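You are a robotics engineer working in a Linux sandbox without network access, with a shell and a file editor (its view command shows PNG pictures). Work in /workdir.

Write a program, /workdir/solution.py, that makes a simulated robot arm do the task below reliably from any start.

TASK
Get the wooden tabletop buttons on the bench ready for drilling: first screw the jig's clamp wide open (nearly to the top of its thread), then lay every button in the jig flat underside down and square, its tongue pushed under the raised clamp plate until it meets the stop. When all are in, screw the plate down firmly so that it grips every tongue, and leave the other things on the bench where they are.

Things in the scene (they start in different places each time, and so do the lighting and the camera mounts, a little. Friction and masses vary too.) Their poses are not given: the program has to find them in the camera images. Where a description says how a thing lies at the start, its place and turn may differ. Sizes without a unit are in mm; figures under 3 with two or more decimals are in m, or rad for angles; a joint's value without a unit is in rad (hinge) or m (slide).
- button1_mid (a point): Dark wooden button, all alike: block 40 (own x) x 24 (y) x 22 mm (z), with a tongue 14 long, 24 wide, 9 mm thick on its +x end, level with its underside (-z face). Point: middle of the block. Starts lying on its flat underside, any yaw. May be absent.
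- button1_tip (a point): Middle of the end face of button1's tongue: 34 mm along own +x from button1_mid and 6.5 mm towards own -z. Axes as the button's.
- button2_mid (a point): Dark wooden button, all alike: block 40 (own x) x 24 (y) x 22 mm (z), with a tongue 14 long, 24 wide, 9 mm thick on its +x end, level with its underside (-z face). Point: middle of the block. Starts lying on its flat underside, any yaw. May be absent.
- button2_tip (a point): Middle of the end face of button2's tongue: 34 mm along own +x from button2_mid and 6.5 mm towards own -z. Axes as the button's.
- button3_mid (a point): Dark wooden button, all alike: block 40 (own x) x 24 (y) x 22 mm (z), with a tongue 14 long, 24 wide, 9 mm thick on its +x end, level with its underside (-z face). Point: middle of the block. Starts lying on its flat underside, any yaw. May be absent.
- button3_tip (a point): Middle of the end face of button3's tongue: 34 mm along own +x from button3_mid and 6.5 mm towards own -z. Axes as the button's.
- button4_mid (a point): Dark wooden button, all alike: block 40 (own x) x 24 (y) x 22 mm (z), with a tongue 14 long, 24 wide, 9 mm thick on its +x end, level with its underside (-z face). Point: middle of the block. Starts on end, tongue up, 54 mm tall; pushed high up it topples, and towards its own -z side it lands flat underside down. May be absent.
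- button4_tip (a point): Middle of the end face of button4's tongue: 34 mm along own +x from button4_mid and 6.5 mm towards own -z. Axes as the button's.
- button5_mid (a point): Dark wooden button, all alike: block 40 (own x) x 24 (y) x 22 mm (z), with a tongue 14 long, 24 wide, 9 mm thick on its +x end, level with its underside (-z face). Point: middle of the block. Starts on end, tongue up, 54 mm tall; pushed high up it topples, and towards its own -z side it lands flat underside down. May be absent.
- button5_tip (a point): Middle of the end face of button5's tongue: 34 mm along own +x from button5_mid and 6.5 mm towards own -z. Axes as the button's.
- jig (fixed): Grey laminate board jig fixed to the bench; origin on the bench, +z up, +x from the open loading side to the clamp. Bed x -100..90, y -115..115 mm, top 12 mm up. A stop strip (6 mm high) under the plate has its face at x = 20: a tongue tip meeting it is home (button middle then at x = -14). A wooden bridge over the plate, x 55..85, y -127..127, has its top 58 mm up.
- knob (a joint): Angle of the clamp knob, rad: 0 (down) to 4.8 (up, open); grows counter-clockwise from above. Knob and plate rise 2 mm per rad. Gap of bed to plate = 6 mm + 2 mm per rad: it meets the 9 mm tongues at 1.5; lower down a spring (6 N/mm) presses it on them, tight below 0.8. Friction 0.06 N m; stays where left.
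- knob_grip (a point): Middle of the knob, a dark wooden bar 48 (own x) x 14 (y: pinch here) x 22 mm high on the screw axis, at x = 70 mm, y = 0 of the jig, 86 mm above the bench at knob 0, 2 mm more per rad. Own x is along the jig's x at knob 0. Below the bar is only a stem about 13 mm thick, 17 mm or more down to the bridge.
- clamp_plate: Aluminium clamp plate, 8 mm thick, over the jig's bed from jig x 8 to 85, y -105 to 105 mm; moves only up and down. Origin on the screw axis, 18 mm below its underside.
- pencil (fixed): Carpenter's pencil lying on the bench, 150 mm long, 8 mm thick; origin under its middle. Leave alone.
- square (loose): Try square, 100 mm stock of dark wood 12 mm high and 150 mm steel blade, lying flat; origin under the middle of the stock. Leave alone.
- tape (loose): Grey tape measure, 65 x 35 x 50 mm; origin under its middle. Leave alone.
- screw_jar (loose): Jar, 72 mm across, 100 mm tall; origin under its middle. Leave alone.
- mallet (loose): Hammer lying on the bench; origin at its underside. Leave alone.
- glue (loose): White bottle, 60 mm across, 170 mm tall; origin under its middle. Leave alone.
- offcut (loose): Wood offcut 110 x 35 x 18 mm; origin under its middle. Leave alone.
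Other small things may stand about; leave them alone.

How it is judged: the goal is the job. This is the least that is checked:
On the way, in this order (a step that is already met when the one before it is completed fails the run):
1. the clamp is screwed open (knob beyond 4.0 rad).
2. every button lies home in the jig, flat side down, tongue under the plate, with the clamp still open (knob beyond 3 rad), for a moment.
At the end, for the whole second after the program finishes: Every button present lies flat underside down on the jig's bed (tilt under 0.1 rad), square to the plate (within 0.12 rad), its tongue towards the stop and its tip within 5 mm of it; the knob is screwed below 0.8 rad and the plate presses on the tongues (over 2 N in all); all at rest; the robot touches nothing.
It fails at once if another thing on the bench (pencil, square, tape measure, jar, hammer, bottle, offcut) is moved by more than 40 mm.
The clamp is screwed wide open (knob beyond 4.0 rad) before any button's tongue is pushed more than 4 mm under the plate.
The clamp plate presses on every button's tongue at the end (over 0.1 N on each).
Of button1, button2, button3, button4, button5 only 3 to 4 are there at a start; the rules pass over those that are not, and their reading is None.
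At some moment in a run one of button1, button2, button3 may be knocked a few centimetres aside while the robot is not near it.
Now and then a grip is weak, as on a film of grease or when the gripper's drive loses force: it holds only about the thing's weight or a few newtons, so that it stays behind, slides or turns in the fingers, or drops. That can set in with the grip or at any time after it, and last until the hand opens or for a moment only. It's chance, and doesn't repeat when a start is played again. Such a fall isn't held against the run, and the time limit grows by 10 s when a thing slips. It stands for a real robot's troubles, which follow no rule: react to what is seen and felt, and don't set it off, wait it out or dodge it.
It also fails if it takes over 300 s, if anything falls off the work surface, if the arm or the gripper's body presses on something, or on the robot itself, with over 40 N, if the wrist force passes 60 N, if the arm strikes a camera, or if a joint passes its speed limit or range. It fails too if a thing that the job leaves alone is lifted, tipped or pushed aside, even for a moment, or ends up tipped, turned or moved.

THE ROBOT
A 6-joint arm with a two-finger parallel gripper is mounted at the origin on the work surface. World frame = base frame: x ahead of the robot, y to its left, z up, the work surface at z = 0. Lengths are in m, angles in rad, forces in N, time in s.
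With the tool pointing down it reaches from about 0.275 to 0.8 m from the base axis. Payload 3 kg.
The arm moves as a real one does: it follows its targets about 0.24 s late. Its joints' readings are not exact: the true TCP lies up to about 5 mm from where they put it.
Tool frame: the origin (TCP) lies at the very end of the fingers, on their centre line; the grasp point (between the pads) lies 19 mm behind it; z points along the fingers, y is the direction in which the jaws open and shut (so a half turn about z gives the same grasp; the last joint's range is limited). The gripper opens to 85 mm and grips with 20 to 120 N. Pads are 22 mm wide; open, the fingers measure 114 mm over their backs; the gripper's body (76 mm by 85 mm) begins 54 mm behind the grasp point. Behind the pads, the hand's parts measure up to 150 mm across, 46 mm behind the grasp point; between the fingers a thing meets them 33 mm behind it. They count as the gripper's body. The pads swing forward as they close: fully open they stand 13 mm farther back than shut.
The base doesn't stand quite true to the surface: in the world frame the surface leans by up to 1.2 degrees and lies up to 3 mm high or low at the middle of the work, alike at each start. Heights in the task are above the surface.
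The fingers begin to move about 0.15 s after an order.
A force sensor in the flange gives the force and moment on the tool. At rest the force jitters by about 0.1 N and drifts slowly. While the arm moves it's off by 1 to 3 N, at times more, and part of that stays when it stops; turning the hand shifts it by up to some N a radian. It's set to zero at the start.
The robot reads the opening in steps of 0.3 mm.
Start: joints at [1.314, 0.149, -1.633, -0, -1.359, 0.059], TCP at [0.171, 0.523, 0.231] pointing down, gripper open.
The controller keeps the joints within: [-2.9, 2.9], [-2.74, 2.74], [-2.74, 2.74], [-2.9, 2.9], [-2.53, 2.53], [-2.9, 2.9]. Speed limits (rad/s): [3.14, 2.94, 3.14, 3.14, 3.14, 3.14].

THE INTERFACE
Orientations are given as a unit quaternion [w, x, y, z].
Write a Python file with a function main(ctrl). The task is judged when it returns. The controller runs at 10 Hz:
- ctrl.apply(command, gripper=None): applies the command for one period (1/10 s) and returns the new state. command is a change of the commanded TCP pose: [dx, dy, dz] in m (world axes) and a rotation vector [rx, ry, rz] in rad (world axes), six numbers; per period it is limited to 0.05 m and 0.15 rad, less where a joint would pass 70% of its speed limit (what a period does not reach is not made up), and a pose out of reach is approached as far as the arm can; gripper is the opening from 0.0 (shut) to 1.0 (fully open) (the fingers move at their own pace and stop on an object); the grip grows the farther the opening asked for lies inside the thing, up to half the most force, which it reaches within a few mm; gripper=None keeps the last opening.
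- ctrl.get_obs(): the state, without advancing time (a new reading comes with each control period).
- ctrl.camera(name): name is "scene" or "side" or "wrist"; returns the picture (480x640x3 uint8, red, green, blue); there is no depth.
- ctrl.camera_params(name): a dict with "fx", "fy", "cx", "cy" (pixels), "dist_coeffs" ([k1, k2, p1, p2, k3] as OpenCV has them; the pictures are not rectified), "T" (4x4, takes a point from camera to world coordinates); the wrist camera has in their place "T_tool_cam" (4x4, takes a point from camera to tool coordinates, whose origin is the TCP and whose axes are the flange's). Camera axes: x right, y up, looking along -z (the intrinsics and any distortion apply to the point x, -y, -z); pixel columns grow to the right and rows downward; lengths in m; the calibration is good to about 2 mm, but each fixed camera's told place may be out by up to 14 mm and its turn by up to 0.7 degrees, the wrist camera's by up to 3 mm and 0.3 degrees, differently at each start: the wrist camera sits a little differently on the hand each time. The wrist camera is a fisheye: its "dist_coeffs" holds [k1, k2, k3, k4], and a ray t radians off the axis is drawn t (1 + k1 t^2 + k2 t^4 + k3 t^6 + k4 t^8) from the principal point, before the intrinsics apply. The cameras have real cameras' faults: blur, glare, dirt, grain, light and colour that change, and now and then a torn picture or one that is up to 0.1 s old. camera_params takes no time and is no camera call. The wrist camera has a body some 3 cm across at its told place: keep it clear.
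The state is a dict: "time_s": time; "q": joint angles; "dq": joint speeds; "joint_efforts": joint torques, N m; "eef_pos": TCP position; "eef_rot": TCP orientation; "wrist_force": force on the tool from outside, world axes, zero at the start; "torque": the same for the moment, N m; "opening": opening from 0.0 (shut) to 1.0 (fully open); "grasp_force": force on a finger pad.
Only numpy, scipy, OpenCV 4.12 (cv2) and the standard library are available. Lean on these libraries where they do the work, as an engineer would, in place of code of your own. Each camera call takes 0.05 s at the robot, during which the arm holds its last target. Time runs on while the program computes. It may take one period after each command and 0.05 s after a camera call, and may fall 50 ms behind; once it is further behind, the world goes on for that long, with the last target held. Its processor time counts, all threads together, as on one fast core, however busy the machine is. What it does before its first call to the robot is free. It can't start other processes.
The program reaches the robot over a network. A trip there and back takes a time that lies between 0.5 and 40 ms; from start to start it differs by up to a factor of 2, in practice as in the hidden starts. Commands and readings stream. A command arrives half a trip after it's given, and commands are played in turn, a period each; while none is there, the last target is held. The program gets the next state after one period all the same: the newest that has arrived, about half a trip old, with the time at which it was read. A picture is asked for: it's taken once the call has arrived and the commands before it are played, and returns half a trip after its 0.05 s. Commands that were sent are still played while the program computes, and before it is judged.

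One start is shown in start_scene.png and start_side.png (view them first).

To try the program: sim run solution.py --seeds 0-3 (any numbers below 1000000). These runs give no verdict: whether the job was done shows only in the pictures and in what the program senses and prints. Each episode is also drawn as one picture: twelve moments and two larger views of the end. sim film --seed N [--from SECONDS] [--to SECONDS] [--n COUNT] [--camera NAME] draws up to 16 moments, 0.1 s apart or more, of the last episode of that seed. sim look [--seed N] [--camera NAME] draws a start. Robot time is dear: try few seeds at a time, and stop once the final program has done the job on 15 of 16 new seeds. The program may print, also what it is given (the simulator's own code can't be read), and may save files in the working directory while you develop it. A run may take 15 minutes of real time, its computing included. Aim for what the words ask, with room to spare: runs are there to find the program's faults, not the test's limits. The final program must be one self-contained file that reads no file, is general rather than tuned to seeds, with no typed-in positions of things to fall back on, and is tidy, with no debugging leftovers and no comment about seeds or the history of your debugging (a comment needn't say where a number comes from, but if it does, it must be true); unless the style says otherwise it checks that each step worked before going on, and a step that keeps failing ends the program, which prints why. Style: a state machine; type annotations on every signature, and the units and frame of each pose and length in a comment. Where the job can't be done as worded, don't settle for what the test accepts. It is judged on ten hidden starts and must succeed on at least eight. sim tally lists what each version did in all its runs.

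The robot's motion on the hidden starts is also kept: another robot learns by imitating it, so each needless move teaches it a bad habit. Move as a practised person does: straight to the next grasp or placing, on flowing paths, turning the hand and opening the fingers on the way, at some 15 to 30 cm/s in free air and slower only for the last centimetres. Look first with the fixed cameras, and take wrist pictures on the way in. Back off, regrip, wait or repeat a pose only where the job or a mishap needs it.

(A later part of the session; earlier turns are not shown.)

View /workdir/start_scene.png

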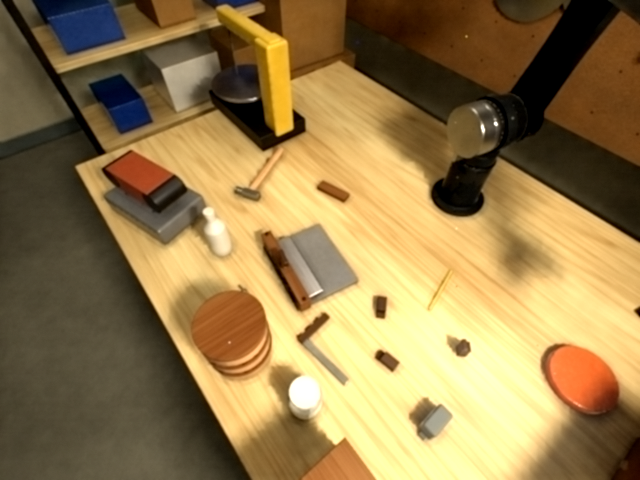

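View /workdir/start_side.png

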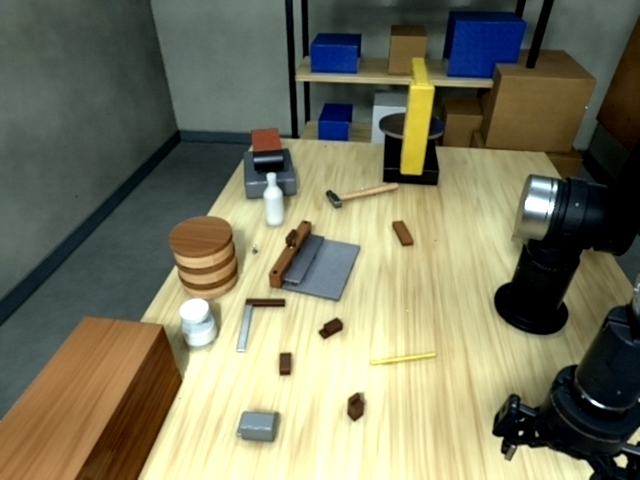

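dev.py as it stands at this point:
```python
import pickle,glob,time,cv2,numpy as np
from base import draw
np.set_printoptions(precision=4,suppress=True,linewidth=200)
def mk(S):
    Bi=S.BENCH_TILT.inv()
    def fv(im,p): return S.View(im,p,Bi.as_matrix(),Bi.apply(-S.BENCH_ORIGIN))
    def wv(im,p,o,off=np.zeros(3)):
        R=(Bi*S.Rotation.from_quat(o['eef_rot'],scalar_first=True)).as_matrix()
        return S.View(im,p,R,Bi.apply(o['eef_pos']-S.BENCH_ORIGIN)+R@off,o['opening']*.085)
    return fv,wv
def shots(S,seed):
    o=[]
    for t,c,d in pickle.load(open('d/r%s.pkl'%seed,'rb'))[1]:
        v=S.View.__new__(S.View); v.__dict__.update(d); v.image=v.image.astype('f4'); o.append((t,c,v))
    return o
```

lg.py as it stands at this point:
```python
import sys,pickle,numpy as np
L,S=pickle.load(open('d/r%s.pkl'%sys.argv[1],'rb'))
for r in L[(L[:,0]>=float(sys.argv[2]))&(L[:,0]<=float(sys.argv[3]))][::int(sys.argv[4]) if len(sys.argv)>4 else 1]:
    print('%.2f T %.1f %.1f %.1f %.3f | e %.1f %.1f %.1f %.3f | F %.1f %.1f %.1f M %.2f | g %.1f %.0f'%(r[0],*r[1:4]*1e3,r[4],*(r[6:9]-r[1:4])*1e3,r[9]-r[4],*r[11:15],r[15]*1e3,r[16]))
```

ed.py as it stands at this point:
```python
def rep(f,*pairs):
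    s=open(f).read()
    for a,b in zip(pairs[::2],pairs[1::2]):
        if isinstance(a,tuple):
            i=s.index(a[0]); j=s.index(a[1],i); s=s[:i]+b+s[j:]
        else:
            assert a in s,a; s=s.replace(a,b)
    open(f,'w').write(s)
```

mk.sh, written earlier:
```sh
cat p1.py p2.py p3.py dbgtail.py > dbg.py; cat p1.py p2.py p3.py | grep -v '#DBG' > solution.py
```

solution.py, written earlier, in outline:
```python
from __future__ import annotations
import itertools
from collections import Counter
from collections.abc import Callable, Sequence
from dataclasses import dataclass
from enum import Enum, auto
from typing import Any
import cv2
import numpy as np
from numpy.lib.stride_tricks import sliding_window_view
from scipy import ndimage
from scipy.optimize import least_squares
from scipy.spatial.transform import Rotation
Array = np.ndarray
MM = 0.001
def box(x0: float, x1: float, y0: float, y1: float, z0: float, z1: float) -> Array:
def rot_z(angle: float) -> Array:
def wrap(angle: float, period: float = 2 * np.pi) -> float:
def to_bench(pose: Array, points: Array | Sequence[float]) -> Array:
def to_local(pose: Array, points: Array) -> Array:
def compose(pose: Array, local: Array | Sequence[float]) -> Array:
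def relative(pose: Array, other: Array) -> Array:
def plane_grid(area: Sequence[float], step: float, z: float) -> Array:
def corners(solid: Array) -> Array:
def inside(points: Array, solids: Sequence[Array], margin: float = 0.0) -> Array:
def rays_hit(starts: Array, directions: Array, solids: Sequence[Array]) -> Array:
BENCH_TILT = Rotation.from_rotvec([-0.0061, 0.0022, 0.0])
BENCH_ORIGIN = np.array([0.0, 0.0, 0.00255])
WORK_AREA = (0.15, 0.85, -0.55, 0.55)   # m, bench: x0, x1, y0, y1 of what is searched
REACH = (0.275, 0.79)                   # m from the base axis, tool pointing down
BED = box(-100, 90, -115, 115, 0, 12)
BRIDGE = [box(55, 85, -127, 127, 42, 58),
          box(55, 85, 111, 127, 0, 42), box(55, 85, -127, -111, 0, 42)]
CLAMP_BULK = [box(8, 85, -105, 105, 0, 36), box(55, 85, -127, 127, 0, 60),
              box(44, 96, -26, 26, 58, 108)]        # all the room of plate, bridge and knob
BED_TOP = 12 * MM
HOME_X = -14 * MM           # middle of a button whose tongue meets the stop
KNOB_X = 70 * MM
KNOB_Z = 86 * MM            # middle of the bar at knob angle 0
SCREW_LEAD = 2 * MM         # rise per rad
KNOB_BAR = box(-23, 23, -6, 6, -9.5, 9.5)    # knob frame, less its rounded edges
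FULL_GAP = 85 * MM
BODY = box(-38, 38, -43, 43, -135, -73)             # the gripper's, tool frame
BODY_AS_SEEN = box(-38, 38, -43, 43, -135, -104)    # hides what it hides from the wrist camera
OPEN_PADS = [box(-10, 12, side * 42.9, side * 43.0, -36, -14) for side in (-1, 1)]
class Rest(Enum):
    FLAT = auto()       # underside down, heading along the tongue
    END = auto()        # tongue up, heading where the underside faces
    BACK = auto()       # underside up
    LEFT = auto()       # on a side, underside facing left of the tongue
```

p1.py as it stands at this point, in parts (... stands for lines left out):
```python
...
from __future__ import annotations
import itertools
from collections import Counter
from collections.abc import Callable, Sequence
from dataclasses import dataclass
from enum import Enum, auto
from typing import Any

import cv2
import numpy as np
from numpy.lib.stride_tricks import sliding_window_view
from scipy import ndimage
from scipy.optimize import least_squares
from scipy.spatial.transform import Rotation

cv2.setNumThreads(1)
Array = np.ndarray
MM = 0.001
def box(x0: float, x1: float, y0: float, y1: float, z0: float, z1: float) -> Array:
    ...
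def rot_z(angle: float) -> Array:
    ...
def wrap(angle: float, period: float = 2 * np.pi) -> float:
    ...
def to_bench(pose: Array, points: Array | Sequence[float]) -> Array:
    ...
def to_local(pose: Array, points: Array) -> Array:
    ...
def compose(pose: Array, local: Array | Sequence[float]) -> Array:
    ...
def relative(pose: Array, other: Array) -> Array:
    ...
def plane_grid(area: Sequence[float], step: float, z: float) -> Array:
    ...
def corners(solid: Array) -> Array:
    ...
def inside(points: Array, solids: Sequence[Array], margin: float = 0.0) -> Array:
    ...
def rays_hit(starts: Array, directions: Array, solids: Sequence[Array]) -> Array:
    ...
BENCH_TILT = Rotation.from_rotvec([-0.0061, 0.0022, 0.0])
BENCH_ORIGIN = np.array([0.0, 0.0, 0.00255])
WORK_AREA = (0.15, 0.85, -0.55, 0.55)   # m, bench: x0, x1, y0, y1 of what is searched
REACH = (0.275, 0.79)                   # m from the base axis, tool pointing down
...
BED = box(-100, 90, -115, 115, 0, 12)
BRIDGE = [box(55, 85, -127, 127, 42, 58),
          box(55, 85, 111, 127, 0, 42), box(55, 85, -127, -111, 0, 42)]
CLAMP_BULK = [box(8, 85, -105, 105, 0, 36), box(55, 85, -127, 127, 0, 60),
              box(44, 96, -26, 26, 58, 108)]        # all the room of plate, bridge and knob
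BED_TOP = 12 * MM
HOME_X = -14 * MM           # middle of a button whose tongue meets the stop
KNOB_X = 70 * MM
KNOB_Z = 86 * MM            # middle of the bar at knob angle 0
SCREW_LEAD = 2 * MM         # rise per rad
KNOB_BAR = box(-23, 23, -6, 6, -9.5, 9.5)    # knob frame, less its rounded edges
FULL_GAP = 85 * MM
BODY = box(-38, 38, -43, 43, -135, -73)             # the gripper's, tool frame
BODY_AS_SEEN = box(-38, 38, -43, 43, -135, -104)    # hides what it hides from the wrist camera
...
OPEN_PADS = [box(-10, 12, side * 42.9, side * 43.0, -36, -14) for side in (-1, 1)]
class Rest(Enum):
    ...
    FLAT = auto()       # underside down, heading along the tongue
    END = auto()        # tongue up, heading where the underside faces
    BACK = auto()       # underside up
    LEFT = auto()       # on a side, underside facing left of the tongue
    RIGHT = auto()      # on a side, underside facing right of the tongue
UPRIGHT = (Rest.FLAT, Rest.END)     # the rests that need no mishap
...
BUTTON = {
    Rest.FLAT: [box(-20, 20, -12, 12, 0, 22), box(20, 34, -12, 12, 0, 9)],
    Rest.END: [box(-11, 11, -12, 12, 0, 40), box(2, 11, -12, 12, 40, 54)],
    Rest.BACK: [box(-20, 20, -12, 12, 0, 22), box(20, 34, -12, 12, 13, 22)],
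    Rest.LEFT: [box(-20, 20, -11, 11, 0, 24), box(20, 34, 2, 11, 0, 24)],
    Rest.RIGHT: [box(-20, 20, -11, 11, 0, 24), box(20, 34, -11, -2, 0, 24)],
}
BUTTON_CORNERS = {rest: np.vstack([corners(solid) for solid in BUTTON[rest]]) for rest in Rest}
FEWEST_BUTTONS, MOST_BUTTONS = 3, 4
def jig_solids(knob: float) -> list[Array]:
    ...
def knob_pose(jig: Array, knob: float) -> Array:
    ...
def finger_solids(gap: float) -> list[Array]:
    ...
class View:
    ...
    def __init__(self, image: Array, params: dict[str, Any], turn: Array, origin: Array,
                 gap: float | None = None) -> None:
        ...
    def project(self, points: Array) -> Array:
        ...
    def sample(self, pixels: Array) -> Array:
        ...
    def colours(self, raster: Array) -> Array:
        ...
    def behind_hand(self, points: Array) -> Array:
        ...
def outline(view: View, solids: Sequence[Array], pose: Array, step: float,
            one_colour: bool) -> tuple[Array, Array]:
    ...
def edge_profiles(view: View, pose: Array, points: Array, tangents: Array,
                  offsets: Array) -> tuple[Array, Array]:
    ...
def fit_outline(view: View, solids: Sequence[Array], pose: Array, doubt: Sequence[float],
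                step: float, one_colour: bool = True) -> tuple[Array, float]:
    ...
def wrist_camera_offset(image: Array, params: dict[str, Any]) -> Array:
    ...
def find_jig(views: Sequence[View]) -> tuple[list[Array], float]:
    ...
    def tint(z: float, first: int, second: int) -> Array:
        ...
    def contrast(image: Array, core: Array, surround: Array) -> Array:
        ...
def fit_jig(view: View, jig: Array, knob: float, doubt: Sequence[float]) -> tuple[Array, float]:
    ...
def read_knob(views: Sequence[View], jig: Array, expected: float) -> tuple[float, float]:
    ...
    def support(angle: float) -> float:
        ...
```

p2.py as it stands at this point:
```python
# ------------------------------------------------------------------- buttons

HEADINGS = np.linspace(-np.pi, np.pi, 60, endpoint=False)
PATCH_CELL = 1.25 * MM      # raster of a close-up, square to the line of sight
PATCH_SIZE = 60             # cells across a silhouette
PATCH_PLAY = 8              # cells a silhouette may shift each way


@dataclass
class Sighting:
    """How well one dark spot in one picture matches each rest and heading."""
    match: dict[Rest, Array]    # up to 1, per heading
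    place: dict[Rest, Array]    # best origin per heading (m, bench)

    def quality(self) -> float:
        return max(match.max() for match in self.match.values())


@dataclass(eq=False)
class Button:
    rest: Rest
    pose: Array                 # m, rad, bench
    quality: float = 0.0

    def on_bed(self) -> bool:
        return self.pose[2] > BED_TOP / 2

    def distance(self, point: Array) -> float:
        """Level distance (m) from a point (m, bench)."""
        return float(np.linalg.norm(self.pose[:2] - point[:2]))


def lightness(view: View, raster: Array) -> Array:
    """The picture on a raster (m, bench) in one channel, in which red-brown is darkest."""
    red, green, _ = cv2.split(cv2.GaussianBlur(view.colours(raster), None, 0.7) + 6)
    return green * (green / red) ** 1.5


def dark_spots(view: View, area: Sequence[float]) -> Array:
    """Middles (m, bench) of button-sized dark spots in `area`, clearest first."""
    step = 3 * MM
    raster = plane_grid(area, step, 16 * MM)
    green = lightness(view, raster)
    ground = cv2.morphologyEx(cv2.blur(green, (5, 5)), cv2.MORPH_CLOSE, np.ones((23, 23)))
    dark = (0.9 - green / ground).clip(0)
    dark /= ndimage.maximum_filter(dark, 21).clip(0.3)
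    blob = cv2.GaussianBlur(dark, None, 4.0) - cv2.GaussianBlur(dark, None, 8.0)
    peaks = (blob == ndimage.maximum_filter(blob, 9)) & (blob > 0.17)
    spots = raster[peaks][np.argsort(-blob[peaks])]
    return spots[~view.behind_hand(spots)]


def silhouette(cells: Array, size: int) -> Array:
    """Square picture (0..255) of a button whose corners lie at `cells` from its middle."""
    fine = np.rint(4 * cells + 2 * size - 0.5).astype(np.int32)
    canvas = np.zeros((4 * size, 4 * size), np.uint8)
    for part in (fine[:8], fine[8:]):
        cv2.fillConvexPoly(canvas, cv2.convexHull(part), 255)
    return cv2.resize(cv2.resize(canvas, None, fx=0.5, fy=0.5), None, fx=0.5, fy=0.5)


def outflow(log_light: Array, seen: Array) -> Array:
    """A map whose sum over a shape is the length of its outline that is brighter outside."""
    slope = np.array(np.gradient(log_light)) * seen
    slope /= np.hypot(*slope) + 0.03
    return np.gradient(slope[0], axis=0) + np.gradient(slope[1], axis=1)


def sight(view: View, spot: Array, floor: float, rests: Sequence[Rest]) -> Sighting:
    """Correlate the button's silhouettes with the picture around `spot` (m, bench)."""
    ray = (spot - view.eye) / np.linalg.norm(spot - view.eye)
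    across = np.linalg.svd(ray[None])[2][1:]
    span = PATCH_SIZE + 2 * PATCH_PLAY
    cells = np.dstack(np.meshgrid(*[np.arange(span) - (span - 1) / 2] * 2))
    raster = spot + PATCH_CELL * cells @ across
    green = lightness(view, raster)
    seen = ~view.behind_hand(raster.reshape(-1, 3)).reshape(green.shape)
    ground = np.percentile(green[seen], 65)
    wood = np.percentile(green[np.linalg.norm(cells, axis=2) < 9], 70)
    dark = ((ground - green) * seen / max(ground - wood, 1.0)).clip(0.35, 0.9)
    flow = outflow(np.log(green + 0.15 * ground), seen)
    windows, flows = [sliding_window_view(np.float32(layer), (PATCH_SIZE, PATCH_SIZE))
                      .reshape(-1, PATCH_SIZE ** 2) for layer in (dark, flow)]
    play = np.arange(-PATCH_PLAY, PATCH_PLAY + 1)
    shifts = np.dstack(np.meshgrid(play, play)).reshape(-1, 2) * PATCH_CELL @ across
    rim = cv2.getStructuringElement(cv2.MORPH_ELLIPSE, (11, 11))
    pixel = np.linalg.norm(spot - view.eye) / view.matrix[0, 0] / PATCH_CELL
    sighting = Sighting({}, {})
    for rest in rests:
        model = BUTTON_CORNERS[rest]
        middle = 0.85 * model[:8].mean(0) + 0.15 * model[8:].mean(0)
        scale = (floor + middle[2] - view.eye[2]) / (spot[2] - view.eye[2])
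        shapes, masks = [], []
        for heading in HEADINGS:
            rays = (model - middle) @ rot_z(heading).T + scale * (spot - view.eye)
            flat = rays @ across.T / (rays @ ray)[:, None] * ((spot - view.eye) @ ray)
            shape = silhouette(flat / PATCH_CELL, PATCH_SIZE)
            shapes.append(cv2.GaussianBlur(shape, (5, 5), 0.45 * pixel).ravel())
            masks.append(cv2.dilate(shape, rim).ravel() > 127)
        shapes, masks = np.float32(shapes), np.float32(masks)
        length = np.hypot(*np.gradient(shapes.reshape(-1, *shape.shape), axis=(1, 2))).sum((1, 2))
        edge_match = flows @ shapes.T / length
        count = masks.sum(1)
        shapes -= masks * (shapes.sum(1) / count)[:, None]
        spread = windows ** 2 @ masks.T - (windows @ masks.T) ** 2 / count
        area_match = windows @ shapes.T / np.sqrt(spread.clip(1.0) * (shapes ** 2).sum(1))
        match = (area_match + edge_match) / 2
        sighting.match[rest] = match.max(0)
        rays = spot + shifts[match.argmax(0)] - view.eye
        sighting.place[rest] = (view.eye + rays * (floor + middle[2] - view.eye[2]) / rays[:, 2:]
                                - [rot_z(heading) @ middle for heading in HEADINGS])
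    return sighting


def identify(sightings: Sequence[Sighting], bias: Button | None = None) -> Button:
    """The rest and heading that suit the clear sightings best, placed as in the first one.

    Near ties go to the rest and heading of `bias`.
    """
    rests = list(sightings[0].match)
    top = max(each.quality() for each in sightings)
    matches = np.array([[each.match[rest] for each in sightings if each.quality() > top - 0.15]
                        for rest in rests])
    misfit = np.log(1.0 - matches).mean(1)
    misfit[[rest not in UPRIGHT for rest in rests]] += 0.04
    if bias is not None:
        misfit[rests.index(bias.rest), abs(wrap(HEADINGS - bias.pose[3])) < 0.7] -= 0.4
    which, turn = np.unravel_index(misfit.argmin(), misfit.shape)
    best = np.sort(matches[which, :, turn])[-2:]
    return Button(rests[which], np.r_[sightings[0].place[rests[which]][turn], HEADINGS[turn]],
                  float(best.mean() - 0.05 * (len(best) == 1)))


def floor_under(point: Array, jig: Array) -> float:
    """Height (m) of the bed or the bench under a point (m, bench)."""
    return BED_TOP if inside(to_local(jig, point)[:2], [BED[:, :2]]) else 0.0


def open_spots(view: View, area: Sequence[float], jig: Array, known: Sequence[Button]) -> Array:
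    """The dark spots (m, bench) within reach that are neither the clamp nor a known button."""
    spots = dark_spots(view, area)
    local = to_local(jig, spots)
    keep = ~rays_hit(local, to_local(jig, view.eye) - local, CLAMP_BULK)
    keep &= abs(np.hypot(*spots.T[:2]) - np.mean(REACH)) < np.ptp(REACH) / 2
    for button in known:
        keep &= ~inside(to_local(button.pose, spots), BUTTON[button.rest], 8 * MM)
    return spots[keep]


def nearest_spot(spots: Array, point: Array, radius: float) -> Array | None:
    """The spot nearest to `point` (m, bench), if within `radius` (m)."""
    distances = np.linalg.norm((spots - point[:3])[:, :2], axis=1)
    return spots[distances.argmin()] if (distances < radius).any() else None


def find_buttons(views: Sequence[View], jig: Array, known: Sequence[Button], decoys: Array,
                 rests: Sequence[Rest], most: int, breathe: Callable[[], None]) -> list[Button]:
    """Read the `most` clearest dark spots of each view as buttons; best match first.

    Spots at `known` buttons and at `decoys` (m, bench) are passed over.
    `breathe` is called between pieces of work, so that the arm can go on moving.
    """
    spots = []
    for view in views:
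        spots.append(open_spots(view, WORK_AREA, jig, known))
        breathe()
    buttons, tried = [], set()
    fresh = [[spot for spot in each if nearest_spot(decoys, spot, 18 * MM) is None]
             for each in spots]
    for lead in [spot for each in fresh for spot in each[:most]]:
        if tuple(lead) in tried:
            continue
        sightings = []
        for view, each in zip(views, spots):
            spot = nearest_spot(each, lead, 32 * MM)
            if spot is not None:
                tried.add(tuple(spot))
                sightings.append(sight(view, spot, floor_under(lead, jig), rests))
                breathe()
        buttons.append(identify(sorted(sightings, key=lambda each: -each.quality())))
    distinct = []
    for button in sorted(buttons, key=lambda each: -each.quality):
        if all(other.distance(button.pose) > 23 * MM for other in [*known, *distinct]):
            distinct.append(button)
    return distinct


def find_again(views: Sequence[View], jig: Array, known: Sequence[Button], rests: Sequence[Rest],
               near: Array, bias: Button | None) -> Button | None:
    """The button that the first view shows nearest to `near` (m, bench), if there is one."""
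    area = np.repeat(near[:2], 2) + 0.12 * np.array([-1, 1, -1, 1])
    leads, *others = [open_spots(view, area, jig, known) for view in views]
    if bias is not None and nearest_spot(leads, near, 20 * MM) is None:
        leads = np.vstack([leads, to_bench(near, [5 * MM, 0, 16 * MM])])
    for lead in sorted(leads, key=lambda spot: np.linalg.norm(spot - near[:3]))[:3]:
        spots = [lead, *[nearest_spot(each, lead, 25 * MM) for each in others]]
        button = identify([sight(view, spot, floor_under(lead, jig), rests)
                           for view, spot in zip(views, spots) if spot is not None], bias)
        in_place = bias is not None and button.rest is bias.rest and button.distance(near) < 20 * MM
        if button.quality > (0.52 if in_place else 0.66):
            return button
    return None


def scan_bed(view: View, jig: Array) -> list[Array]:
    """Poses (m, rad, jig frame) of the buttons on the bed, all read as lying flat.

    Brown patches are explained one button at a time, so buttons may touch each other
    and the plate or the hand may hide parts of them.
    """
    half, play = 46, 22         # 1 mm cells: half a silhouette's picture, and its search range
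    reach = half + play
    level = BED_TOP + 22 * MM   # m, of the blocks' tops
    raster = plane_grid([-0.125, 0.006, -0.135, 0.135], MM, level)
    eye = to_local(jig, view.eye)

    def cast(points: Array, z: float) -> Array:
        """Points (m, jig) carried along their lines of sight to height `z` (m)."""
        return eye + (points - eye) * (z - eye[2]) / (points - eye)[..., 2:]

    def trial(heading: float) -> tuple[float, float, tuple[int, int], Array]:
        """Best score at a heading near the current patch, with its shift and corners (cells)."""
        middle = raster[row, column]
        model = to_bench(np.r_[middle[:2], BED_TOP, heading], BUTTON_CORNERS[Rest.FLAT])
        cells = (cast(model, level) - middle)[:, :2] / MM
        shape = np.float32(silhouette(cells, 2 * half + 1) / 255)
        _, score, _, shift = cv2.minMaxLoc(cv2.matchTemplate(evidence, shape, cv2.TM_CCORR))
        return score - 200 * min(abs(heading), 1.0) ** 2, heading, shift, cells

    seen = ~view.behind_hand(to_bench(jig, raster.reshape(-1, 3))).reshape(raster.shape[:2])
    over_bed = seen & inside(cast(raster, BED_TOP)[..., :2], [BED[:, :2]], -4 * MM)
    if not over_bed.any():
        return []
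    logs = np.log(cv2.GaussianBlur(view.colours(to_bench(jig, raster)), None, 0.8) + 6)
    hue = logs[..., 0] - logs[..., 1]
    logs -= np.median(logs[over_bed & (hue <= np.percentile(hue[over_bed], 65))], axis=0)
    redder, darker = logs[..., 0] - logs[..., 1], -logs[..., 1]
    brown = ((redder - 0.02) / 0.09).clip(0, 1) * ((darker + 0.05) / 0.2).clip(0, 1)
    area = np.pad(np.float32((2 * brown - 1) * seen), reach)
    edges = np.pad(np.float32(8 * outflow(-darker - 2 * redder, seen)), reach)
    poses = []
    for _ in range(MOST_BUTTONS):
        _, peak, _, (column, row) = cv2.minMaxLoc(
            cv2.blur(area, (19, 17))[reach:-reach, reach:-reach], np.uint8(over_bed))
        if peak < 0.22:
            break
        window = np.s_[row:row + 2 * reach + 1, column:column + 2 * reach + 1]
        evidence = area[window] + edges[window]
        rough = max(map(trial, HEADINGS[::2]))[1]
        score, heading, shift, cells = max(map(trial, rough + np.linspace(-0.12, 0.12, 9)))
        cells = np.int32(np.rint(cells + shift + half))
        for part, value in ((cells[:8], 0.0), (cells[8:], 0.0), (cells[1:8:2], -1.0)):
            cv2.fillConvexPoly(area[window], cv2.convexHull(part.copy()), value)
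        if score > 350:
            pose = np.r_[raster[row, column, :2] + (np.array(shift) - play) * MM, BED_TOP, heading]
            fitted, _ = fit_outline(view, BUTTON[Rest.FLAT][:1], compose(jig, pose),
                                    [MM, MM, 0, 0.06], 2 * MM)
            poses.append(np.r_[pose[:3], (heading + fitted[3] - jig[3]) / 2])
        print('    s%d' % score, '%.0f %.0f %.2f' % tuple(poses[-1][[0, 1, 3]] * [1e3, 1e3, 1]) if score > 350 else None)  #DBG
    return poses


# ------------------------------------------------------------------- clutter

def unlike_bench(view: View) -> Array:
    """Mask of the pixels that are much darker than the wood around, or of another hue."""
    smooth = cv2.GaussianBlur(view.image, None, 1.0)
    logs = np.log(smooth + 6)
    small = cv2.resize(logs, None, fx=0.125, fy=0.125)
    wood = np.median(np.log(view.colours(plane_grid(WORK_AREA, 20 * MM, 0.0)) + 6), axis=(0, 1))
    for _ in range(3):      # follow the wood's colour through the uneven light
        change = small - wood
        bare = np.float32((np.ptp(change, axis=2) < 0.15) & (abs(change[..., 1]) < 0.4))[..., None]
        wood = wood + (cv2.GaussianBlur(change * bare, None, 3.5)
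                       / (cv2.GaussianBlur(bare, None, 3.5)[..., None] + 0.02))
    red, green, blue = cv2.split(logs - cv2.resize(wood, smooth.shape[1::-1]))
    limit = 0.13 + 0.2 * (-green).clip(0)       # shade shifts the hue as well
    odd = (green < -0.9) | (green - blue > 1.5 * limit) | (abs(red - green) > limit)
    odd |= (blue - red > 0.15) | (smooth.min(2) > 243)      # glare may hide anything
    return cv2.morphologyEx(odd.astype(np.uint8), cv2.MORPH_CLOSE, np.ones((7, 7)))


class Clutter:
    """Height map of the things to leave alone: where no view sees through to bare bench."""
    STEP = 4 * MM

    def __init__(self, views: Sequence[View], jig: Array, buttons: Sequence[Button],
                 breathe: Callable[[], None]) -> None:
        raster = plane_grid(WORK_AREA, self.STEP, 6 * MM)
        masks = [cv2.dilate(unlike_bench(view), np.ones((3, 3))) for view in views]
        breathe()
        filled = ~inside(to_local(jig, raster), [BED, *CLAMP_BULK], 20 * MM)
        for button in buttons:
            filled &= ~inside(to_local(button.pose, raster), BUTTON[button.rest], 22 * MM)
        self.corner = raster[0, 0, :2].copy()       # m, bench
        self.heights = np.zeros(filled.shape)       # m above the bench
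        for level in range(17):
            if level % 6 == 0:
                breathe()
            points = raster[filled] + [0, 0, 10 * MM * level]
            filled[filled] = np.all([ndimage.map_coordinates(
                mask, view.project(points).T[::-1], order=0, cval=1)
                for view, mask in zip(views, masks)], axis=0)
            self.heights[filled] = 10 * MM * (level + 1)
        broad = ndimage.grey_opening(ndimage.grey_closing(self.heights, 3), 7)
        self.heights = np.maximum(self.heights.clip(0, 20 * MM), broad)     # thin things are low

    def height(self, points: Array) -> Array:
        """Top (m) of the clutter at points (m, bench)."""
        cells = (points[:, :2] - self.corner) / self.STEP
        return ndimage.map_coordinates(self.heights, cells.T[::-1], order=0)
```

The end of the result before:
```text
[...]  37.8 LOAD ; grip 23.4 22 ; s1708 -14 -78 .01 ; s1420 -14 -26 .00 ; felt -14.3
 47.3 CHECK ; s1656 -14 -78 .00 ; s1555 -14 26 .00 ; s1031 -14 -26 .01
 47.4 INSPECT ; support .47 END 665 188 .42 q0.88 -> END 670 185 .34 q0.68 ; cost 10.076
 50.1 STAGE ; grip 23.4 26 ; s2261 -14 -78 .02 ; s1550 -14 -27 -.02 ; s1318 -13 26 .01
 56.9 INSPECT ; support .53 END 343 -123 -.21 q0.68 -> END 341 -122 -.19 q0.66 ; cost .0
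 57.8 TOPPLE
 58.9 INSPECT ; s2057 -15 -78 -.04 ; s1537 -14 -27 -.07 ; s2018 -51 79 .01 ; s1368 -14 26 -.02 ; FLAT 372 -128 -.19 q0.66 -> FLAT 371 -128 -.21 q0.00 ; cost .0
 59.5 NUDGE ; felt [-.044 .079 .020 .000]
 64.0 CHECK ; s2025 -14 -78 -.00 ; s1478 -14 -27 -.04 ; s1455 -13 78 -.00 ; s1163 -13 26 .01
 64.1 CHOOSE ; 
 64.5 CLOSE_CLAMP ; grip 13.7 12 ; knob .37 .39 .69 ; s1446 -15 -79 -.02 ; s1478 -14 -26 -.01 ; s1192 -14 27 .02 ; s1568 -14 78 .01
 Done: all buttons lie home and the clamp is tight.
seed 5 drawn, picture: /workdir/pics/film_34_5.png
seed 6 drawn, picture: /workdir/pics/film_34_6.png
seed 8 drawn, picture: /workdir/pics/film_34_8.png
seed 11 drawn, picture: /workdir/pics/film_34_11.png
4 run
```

```bash
cd /workdir; cat > t11.py <<'E'
from dev import *
import os,sys
import solution as S
from solution import *
fv,wv=mk(S);o=[];m=[]
cache=pickle.load(open('d/cache.pkl','rb')) if os.path.exists('d/cache.pkl') else {}
for i in range(12):
    d=pickle.load(open('d/s%d.pkl'%i,'rb'))
    V=[fv(d[c][0],d[c+'_p']) for c in('scene','side')]
    if i not in cache: cache[i]=[find_jig(V)[0],None]
    ps=cache[i][0];jig=np.mean(ps,0)
    for v,q in zip(V,ps): v.eye+=(jig-q)[:3]
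    if cache[i][1] is None: cache[i][1]=[b for b in find_buttons(V,jig,[],np.zeros((0,3)),UPRIGHT,9,lambda:0) if b.quality>.75]
    B=cache[i][1]
    C=Clutter(V,jig,B,lambda:0); g=plane_grid((.2,.9,-.25,.55),.0025,0);H=C.height(g.reshape(-1,3)).reshape(g.shape[:2])
    im=cv2.applyColorMap((H/.17*255).astype('u1'),cv2.COLORMAP_TURBO)
    for b in B: cv2.circle(im,((b.pose[:2]-[.2,-.25])/.0025).astype(int),6,(255,255,255),-1)
    o.append(im[::-1])
    if i in(0,2,3,5,8,9):
        r=[]
        for v in V:
            a=v.image.astype('u1')[...,::-1].copy(); cv2.drawContours(a,cv2.findContours(unlike_bench(v),1,1)[0],-1,(255,0,255)); r.append(a[190:440,140:421])
        m.append(np.vstack(r))
pickle.dump(cache,open('d/cache.pkl','wb'))
cv2.imwrite('pics/a.png',np.vstack([np.hstack(o[:6]),np.hstack(o[6:]),np.hstack(m)]))
E
OMP_NUM_THREADS=1 python3 t11.py; python3 - <<'E'
import pickle,cv2,numpy as np
def g(s,t): return min((s for s in pickle.load(open('/workdir/d/r%s.pkl'%s,'rb'))[1] if s[1]=='wrist'),key=lambda s:abs(s[0]-t))[2]['image']
cv2.imwrite('/workdir/pics/b.png',np.hstack([g(5,13.8),g(6,45.6),g(11,50.1)])[...,::-1])
E
python3 lg.py 5 13.3 14.3
```

View /workdir/pics/a.png

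View /workdir/pics/b.png

```text
13.34 T 692.1 -11.5 58.0 1.571 | e -0.7 -1.0 5.8 -0.002 | F -4.9 -0.7 4.3 M 0.08 | g 40.1 0
13.44 T 692.1 -11.5 58.0 1.571 | e -1.2 -0.5 3.8 -0.001 | F -14.7 -1.7 13.2 M 0.07 | g 40.1 0
13.54 T 692.1 -11.5 58.0 1.571 | e -1.2 -0.4 3.4 -0.001 | F -19.1 -1.7 17.1 M 0.07 | g 40.1 0
13.64 T 692.1 -11.5 58.0 1.571 | e -1.2 -0.4 3.2 -0.001 | F -21.2 -1.3 19.5 M 0.13 | g 40.1 0
13.74 T 692.1 -11.5 58.0 1.571 | e -1.1 -0.4 3.2 -0.001 | F -21.9 -2.0 20.6 M 0.08 | g 40.1 0
13.97 T 692.5 -8.5 58.0 1.571 | e -1.6 -3.4 3.2 -0.001 | F -22.6 -1.8 21.2 M 0.08 | g 40.1 0
14.07 T 693.5 -2.4 55.5 1.572 | e -2.7 -9.1 5.4 -0.003 | F -23.7 -5.5 14.5 M -0.14 | g 40.1 0
14.18 T 694.4 3.6 47.9 1.572 | e -4.5 -13.5 11.2 -0.006 | F -35.4 -13.0 18.9 M -0.64 | g 40.1 0
```

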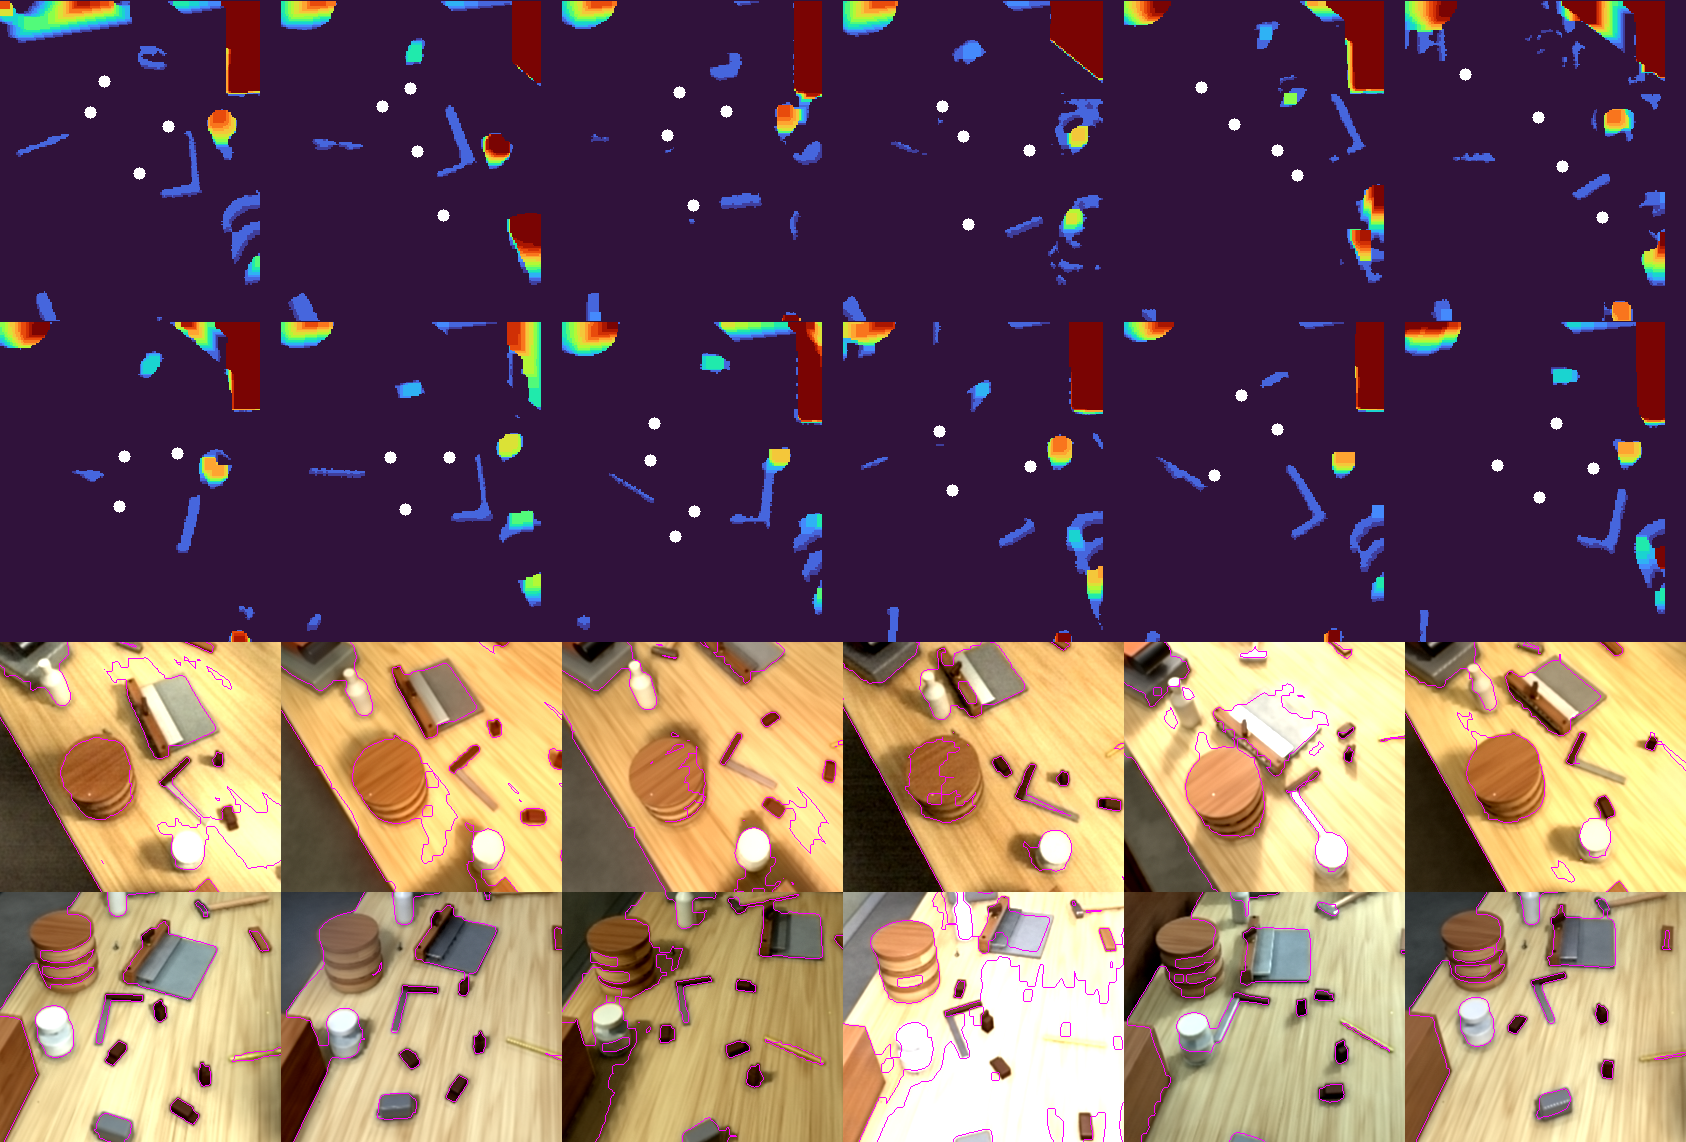

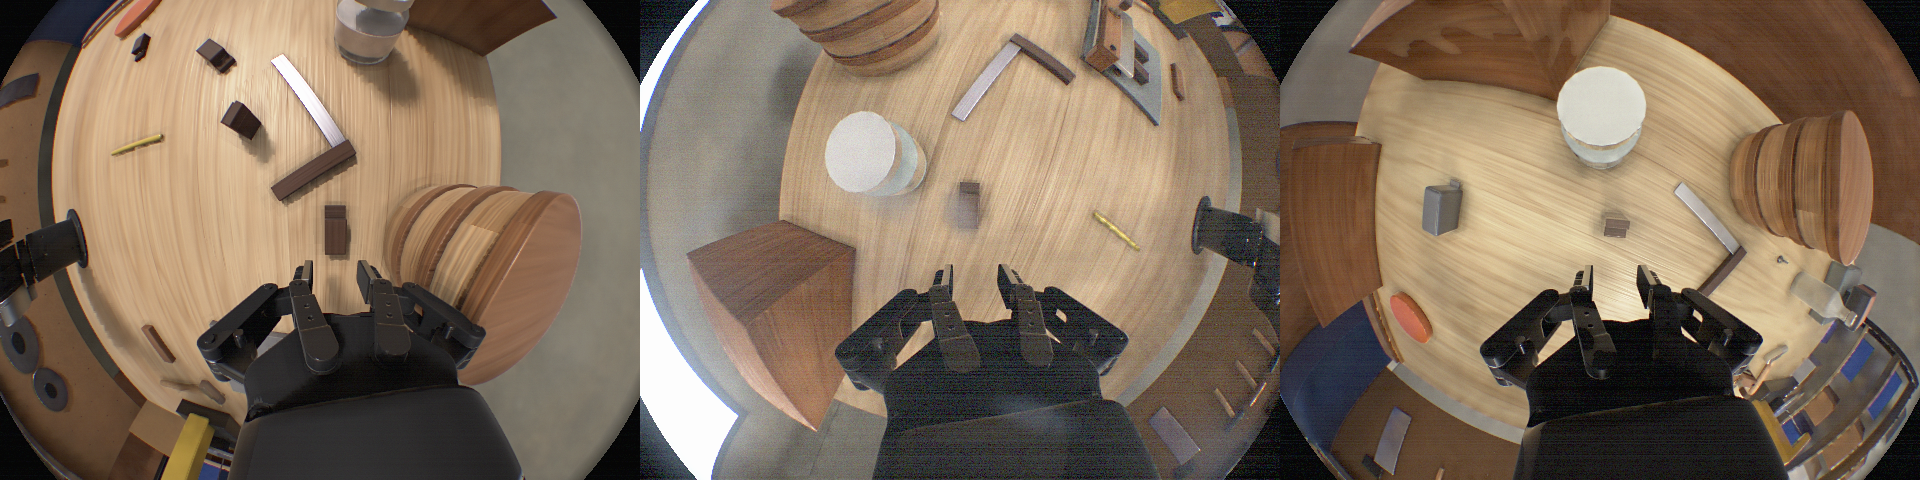

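```bash
cd /workdir; python3 - <<'E'
from ed import rep
rep('p1.py',"from scipy import ndimage","from scipy import fft, ndimage")
rep('p2.py',"class Clutter:",'''def round_tops(views: Sequence[View], breathe: Callable[[], None]) -> list[tuple[Array, float]]:
    """Middle (m, bench) and radius (m) of the level rims of tall round things.

    Such things may be of glass or of the bench's own wood, so only their edges tell.
    """
    step = 5 * MM
    raster = plane_grid(np.add(WORK_AREA, [0, 0.1, 0, 0]), step, 0.0)
    heights, radii = np.arange(80, 200, 10) * MM, np.arange(28, 100, 4) * MM
    size = [fft.next_fast_len(n) for n in raster.shape[:2]]
    offsets = step * np.add.outer(*[unit * n * fft.fftfreq(n) for unit, n in zip((1j, 1), size)])
    rings = np.exp(-((abs(offsets) - radii[:, None, None]) / (0.6 * step)) ** 2)
    rings = fft.fft2(np.complex64(rings / rings.sum((1, 2), keepdims=True)
                                  * np.exp(-2j * np.angle(offsets))))
    scores, sizes = [], []
    for height in heights:
        per_view = []
        for view in views:
            down, across = np.gradient(np.log(view.colours(raster + [0, 0, height]) + 10), axis=(0, 1))
            doubled = ((across + 1j * down) ** 2).mean(2)       # edge direction, either polarity
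            doubled = np.complex64(doubled / (abs(doubled) + 0.04 ** 2))
            per_view.append([cv2.dilate(layer.copy(), None)
                             for layer in fft.ifft2(fft.fft2(doubled, size) * rings).real])
        agreed = (np.min(per_view, axis=0) + np.mean(per_view, axis=0)) / 2
        scores.append(agreed.max(0))
        sizes.append(radii[agreed.argmax(0)])
        breathe()
    scores = np.array(scores)[:, :raster.shape[0], :raster.shape[1]]
    best = scores.max(0)
    tops = []
    for row, column in np.argwhere((best == ndimage.maximum_filter(best, 15)) & (best > 0.5)):
        nearby = scores[:, max(row - 2, 0):row + 3, max(column - 2, 0):column + 3].max((1, 2))
        level = nearby.argmax()
        tops.append((raster[row, column] + [0, 0, heights[level]], sizes[level][row, column]))
        print('    top', tops[-1], best[row, column])  #DBG
    return tops


class Clutter:''')
E
sh mk.sh; cat > t12.py <<'E'
from dev import *
import dbg as S
from dbg import *
fv,wv=mk(S)
cache=pickle.load(open('d/cache.pkl','rb'))
for i in range(12):
    d=pickle.load(open('d/s%d.pkl'%i,'rb'))
    V=[fv(d[c][0],d[c+'_p']) for c in('scene','side')]
    ps=cache[i][0];jig=np.mean(ps,0)
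    for v,q in zip(V,ps): v.eye+=(jig-q)[:3]
    t=time.time();round_tops(V,lambda:0);print(i,time.time()-t)
E
OMP_NUM_THREADS=1 python3 t12.py | sed 's/np.float64//;s/array//' | uniq -f6
```

```text
    top (([ 0.775, -0.315,  0.1  ]), (0.028)) 0.5172272
    top (([ 0.78 , -0.315,  0.1  ]), (0.028)) 0.5172272
    top (([ 0.82, -0.01,  0.13]), (0.084)) 0.71578413
    top (([ 0.825, -0.01 ,  0.13 ]), (0.084)) 0.71578413
    top (([ 0.83, -0.01,  0.13]), (0.084)) 0.71578413
    top (([ 0.82 , -0.005,  0.13 ]), (0.084)) 0.71578413
    top (([ 0.825, -0.005,  0.13 ]), (0.084)) 0.71578413
    top (([ 0.83 , -0.005,  0.13 ]), (0.084)) 0.71578413
    top (([0.755, 0.245, 0.1  ]), (0.032)) 0.78433573
    top (([0.755, 0.25 , 0.1  ]), (0.032)) 0.78433573
0 0.8349881172180176
    top (([0.825, 0.01 , 0.16 ]), (0.076)) 0.74150896
    top (([0.83, 0.01, 0.16]), (0.076)) 0.74150896
    top (([0.835, 0.01 , 0.16 ]), (0.076)) 0.74150896
    top (([0.735, 0.185, 0.1  ]), (0.032)) 0.8421625
    top (([0.74 , 0.185, 0.1  ]), (0.032)) 0.8421625
    top (([0.745, 0.185, 0.1  ]), (0.032)) 0.8421625
    top (([0.735, 0.19 , 0.1  ]), (0.032)) 0.8421625
    top (([0.74, 0.19, 0.1 ]), (0.032)) 0.8421625
    top (([0.745, 0.19 , 0.1  ]), (0.032)) 0.8421625
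1 0.7710306644439697
    top (([ 0.77, -0.45,  0.1 ]), (0.06)) 0.53180206
    top (([ 0.775, -0.45 ,  0.1  ]), (0.06)) 0.53180206
    top (([ 0.775, -0.445,  0.1  ]), (0.06)) 0.53180206
    top (([ 0.77 , -0.265,  0.1  ]), (0.028)) 0.5872752
    top (([ 0.775, -0.265,  0.1  ]), (0.028)) 0.5872752
    top (([0.835, 0.01 , 0.15 ]), (0.08)) 0.69858205
    top (([0.84, 0.01, 0.15]), (0.08)) 0.69858205
    top (([0.835, 0.015, 0.15 ]), (0.08)) 0.69858205
    top (([0.84 , 0.015, 0.15 ]), (0.08)) 0.69858205
    top (([0.76 , 0.255, 0.09 ]), (0.032)) 0.87002575
    top (([0.765, 0.255, 0.09 ]), (0.032)) 0.87002575
    top (([0.76, 0.26, 0.09]), (0.032)) 0.87002575
    top (([0.765, 0.26 , 0.09 ]), (0.032)) 0.87002575
    top (([0.67 , 0.375, 0.18 ]), (0.032)) 0.5371239
    top (([0.67, 0.38, 0.18]), (0.032)) 0.5371239
    top (([0.67 , 0.385, 0.18 ]), (0.032)) 0.5371239
2 0.7615816593170166
    top (([ 0.765, -0.455,  0.13 ]), (0.052000000000000005)) 0.51432085
    top (([ 0.77 , -0.455,  0.13 ]), (0.052000000000000005)) 0.51432085
    top (([ 0.775, -0.455,  0.13 ]), (0.052000000000000005)) 0.51432085
    top (([ 0.745, -0.29 ,  0.11 ]), (0.028)) 0.56273365
    top (([ 0.75, -0.29,  0.11]), (0.028)) 0.56273365
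    top (([ 0.745, -0.285,  0.11 ]), (0.028)) 0.56273365
    top (([ 0.75 , -0.285,  0.11 ]), (0.028)) 0.56273365
    top (([ 0.75, -0.28,  0.11]), (0.028)) 0.56273365
    top (([0.83 , 0.015, 0.17 ]), (0.08)) 0.7260752
    top (([0.835, 0.015, 0.17 ]), (0.08)) 0.7260752
    top (([0.775, 0.225, 0.1  ]), (0.032)) 0.8916176
    top (([0.78 , 0.225, 0.1  ]), (0.032)) 0.8916176
    top (([0.48 , 0.265, 0.08 ]), (0.028)) 0.530038
    top (([0.485, 0.265, 0.08 ]), (0.028)) 0.530038
    top (([0.48, 0.27, 0.08]), (0.028)) 0.530038
    top (([0.485, 0.27 , 0.08 ]), (0.028)) 0.530038
    top (([0.485, 0.275, 0.08 ]), (0.028)) 0.530038
3 0.8281214237213135
    top (([ 0.755, -0.315,  0.11 ]), (0.028)) 0.5560393
    top (([ 0.825, -0.005,  0.14 ]), (0.08)) 0.74174964
    top (([ 0.83 , -0.005,  0.14 ]), (0.08)) 0.74174964
    top (([0.61 , 0.195, 0.1  ]), (0.028)) 0.52005017
    top (([0.615, 0.195, 0.1  ]), (0.028)) 0.52005017
    top (([0.62 , 0.195, 0.1  ]), (0.028)) 0.52005017
    top (([0.62 , 0.325, 0.11 ]), (0.028)) 0.78712577
    top (([0.625, 0.325, 0.11 ]), (0.028)) 0.78712577
    top (([0.62, 0.33, 0.11]), (0.028)) 0.78712577
    top (([0.625, 0.33 , 0.11 ]), (0.028)) 0.78712577
    top (([0.465, 0.35 , 0.15 ]), (0.028)) 0.5470706
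4 0.6292133331298828
    top (([0.825, 0.01 , 0.17 ]), (0.076)) 0.65944016
    top (([0.825, 0.015, 0.17 ]), (0.076)) 0.65944016
    top (([0.825, 0.02 , 0.17 ]), (0.076)) 0.65944016
    top (([0.72, 0.26, 0.11]), (0.032)) 0.5087744
    top (([0.725, 0.26 , 0.11 ]), (0.032)) 0.5087744
    top (([0.73, 0.26, 0.11]), (0.032)) 0.5087744
    top (([0.72 , 0.265, 0.11 ]), (0.032)) 0.5087744
    top (([0.725, 0.265, 0.11 ]), (0.032)) 0.5087744
    top (([0.73 , 0.265, 0.11 ]), (0.032)) 0.5087744
5 0.7331459522247314
    top (([0.835, 0.01 , 0.17 ]), (0.076)) 0.6736898
    top (([0.835, 0.015, 0.17 ]), (0.076)) 0.6736898
    top (([0.83, 0.02, 0.17]), (0.076)) 0.6736898
    top (([0.835, 0.02 , 0.17 ]), (0.076)) 0.6736898
    top (([0.74 , 0.195, 0.11 ]), (0.032)) 0.88703775
    top (([0.745, 0.195, 0.11 ]), (0.032)) 0.88703775
    top (([0.75 , 0.195, 0.11 ]), (0.032)) 0.88703775
    top (([0.74, 0.2 , 0.11]), (0.032)) 0.88703775
    top (([0.745, 0.2  , 0.11 ]), (0.032)) 0.88703775
    top (([0.75, 0.2 , 0.11]), (0.032)) 0.88703775
6 0.7902438640594482
    top (([ 0.765, -0.43 ,  0.14 ]), (0.052000000000000005)) 0.5603793
    top (([0.825, 0.01 , 0.16 ]), (0.076)) 0.75529134
    top (([0.83, 0.01, 0.16]), (0.076)) 0.75529134
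    top (([0.765, 0.25 , 0.09 ]), (0.032)) 0.8008081
    top (([0.765, 0.255, 0.09 ]), (0.032)) 0.8008081
7 0.8141088485717773
    top (([ 0.78, -0.46,  0.09]), (0.028)) 0.6486099
    top (([0.83, 0.  , 0.17]), (0.076)) 0.8007128
    top (([0.835, 0.   , 0.17 ]), (0.076)) 0.8007128
    top (([0.75, 0.22, 0.09]), (0.032)) 0.7719962
    top (([0.75 , 0.225, 0.09 ]), (0.032)) 0.7719962
8 0.7348654270172119
    top (([ 0.76, -0.41,  0.13]), (0.056)) 0.52244586
    top (([ 0.765, -0.41 ,  0.13 ]), (0.056)) 0.52244586
    top (([ 0.765, -0.405,  0.13 ]), (0.056)) 0.52244586
    top (([ 0.75 , -0.265,  0.09 ]), (0.028)) 0.50533646
    top (([ 0.755, -0.265,  0.09 ]), (0.028)) 0.50533646
    top (([ 0.75, -0.26,  0.09]), (0.028)) 0.50533646
    top (([ 0.755, -0.26 ,  0.09 ]), (0.028)) 0.50533646
    top (([ 0.755, -0.255,  0.09 ]), (0.028)) 0.50533646
    top (([0.83, 0.  , 0.12]), (0.084)) 0.7316393
    top (([0.745, 0.24 , 0.11 ]), (0.028)) 0.76104057
    top (([0.745, 0.245, 0.11 ]), (0.028)) 0.76104057
9 0.805178165435791
    top (([ 0.765, -0.445,  0.1  ]), (0.056)) 0.5443983
    top (([ 0.725, -0.255,  0.1  ]), (0.028)) 0.5073316
    top (([ 0.73 , -0.255,  0.1  ]), (0.028)) 0.5073316
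    top (([ 0.735, -0.255,  0.1  ]), (0.028)) 0.5073316
    top (([ 0.725, -0.25 ,  0.1  ]), (0.028)) 0.5073316
    top (([ 0.73, -0.25,  0.1 ]), (0.028)) 0.5073316
    top (([ 0.735, -0.25 ,  0.1  ]), (0.028)) 0.5073316
    top (([ 0.725, -0.245,  0.1  ]), (0.028)) 0.5073316
    top (([ 0.73 , -0.245,  0.1  ]), (0.028)) 0.5073316
    top (([ 0.735, -0.245,  0.1  ]), (0.028)) 0.5073316
    top (([0.825, 0.015, 0.15 ]), (0.08)) 0.68594086
    top (([0.83 , 0.015, 0.15 ]), (0.08)) 0.68594086
    top (([0.835, 0.015, 0.15 ]), (0.08)) 0.68594086
    top (([0.745, 0.215, 0.1  ]), (0.032)) 0.87035847
    top (([0.75 , 0.215, 0.1  ]), (0.032)) 0.87035847
    top (([0.755, 0.215, 0.1  ]), (0.032)) 0.87035847
    top (([0.745, 0.22 , 0.1  ]), (0.032)) 0.87035847
    top (([0.75, 0.22, 0.1 ]), (0.032)) 0.87035847
    top (([0.755, 0.22 , 0.1  ]), (0.032)) 0.87035847
    top (([0.555, 0.37 , 0.14 ]), (0.028)) 0.53713846
10 0.8196709156036377
    top (([ 0.785, -0.45 ,  0.09 ]), (0.028)) 0.5789138
    top (([ 0.83 , -0.005,  0.16 ]), (0.076)) 0.80147517
    top (([ 0.835, -0.005,  0.16 ]), (0.076)) 0.80147517
    top (([ 0.84 , -0.005,  0.16 ]), (0.076)) 0.80147517
    top (([0.83, 0.  , 0.16]), (0.076)) 0.80147517
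    top (([0.835, 0.   , 0.16 ]), (0.076)) 0.80147517
    top (([0.84, 0.  , 0.16]), (0.076)) 0.80147517
    top (([0.83 , 0.005, 0.16 ]), (0.076)) 0.80147517
    top (([0.835, 0.005, 0.16 ]), (0.076)) 0.80147517
    top (([0.84 , 0.005, 0.16 ]), (0.076)) 0.80147517
    top (([0.76, 0.23, 0.08]), (0.032)) 0.89935046
```

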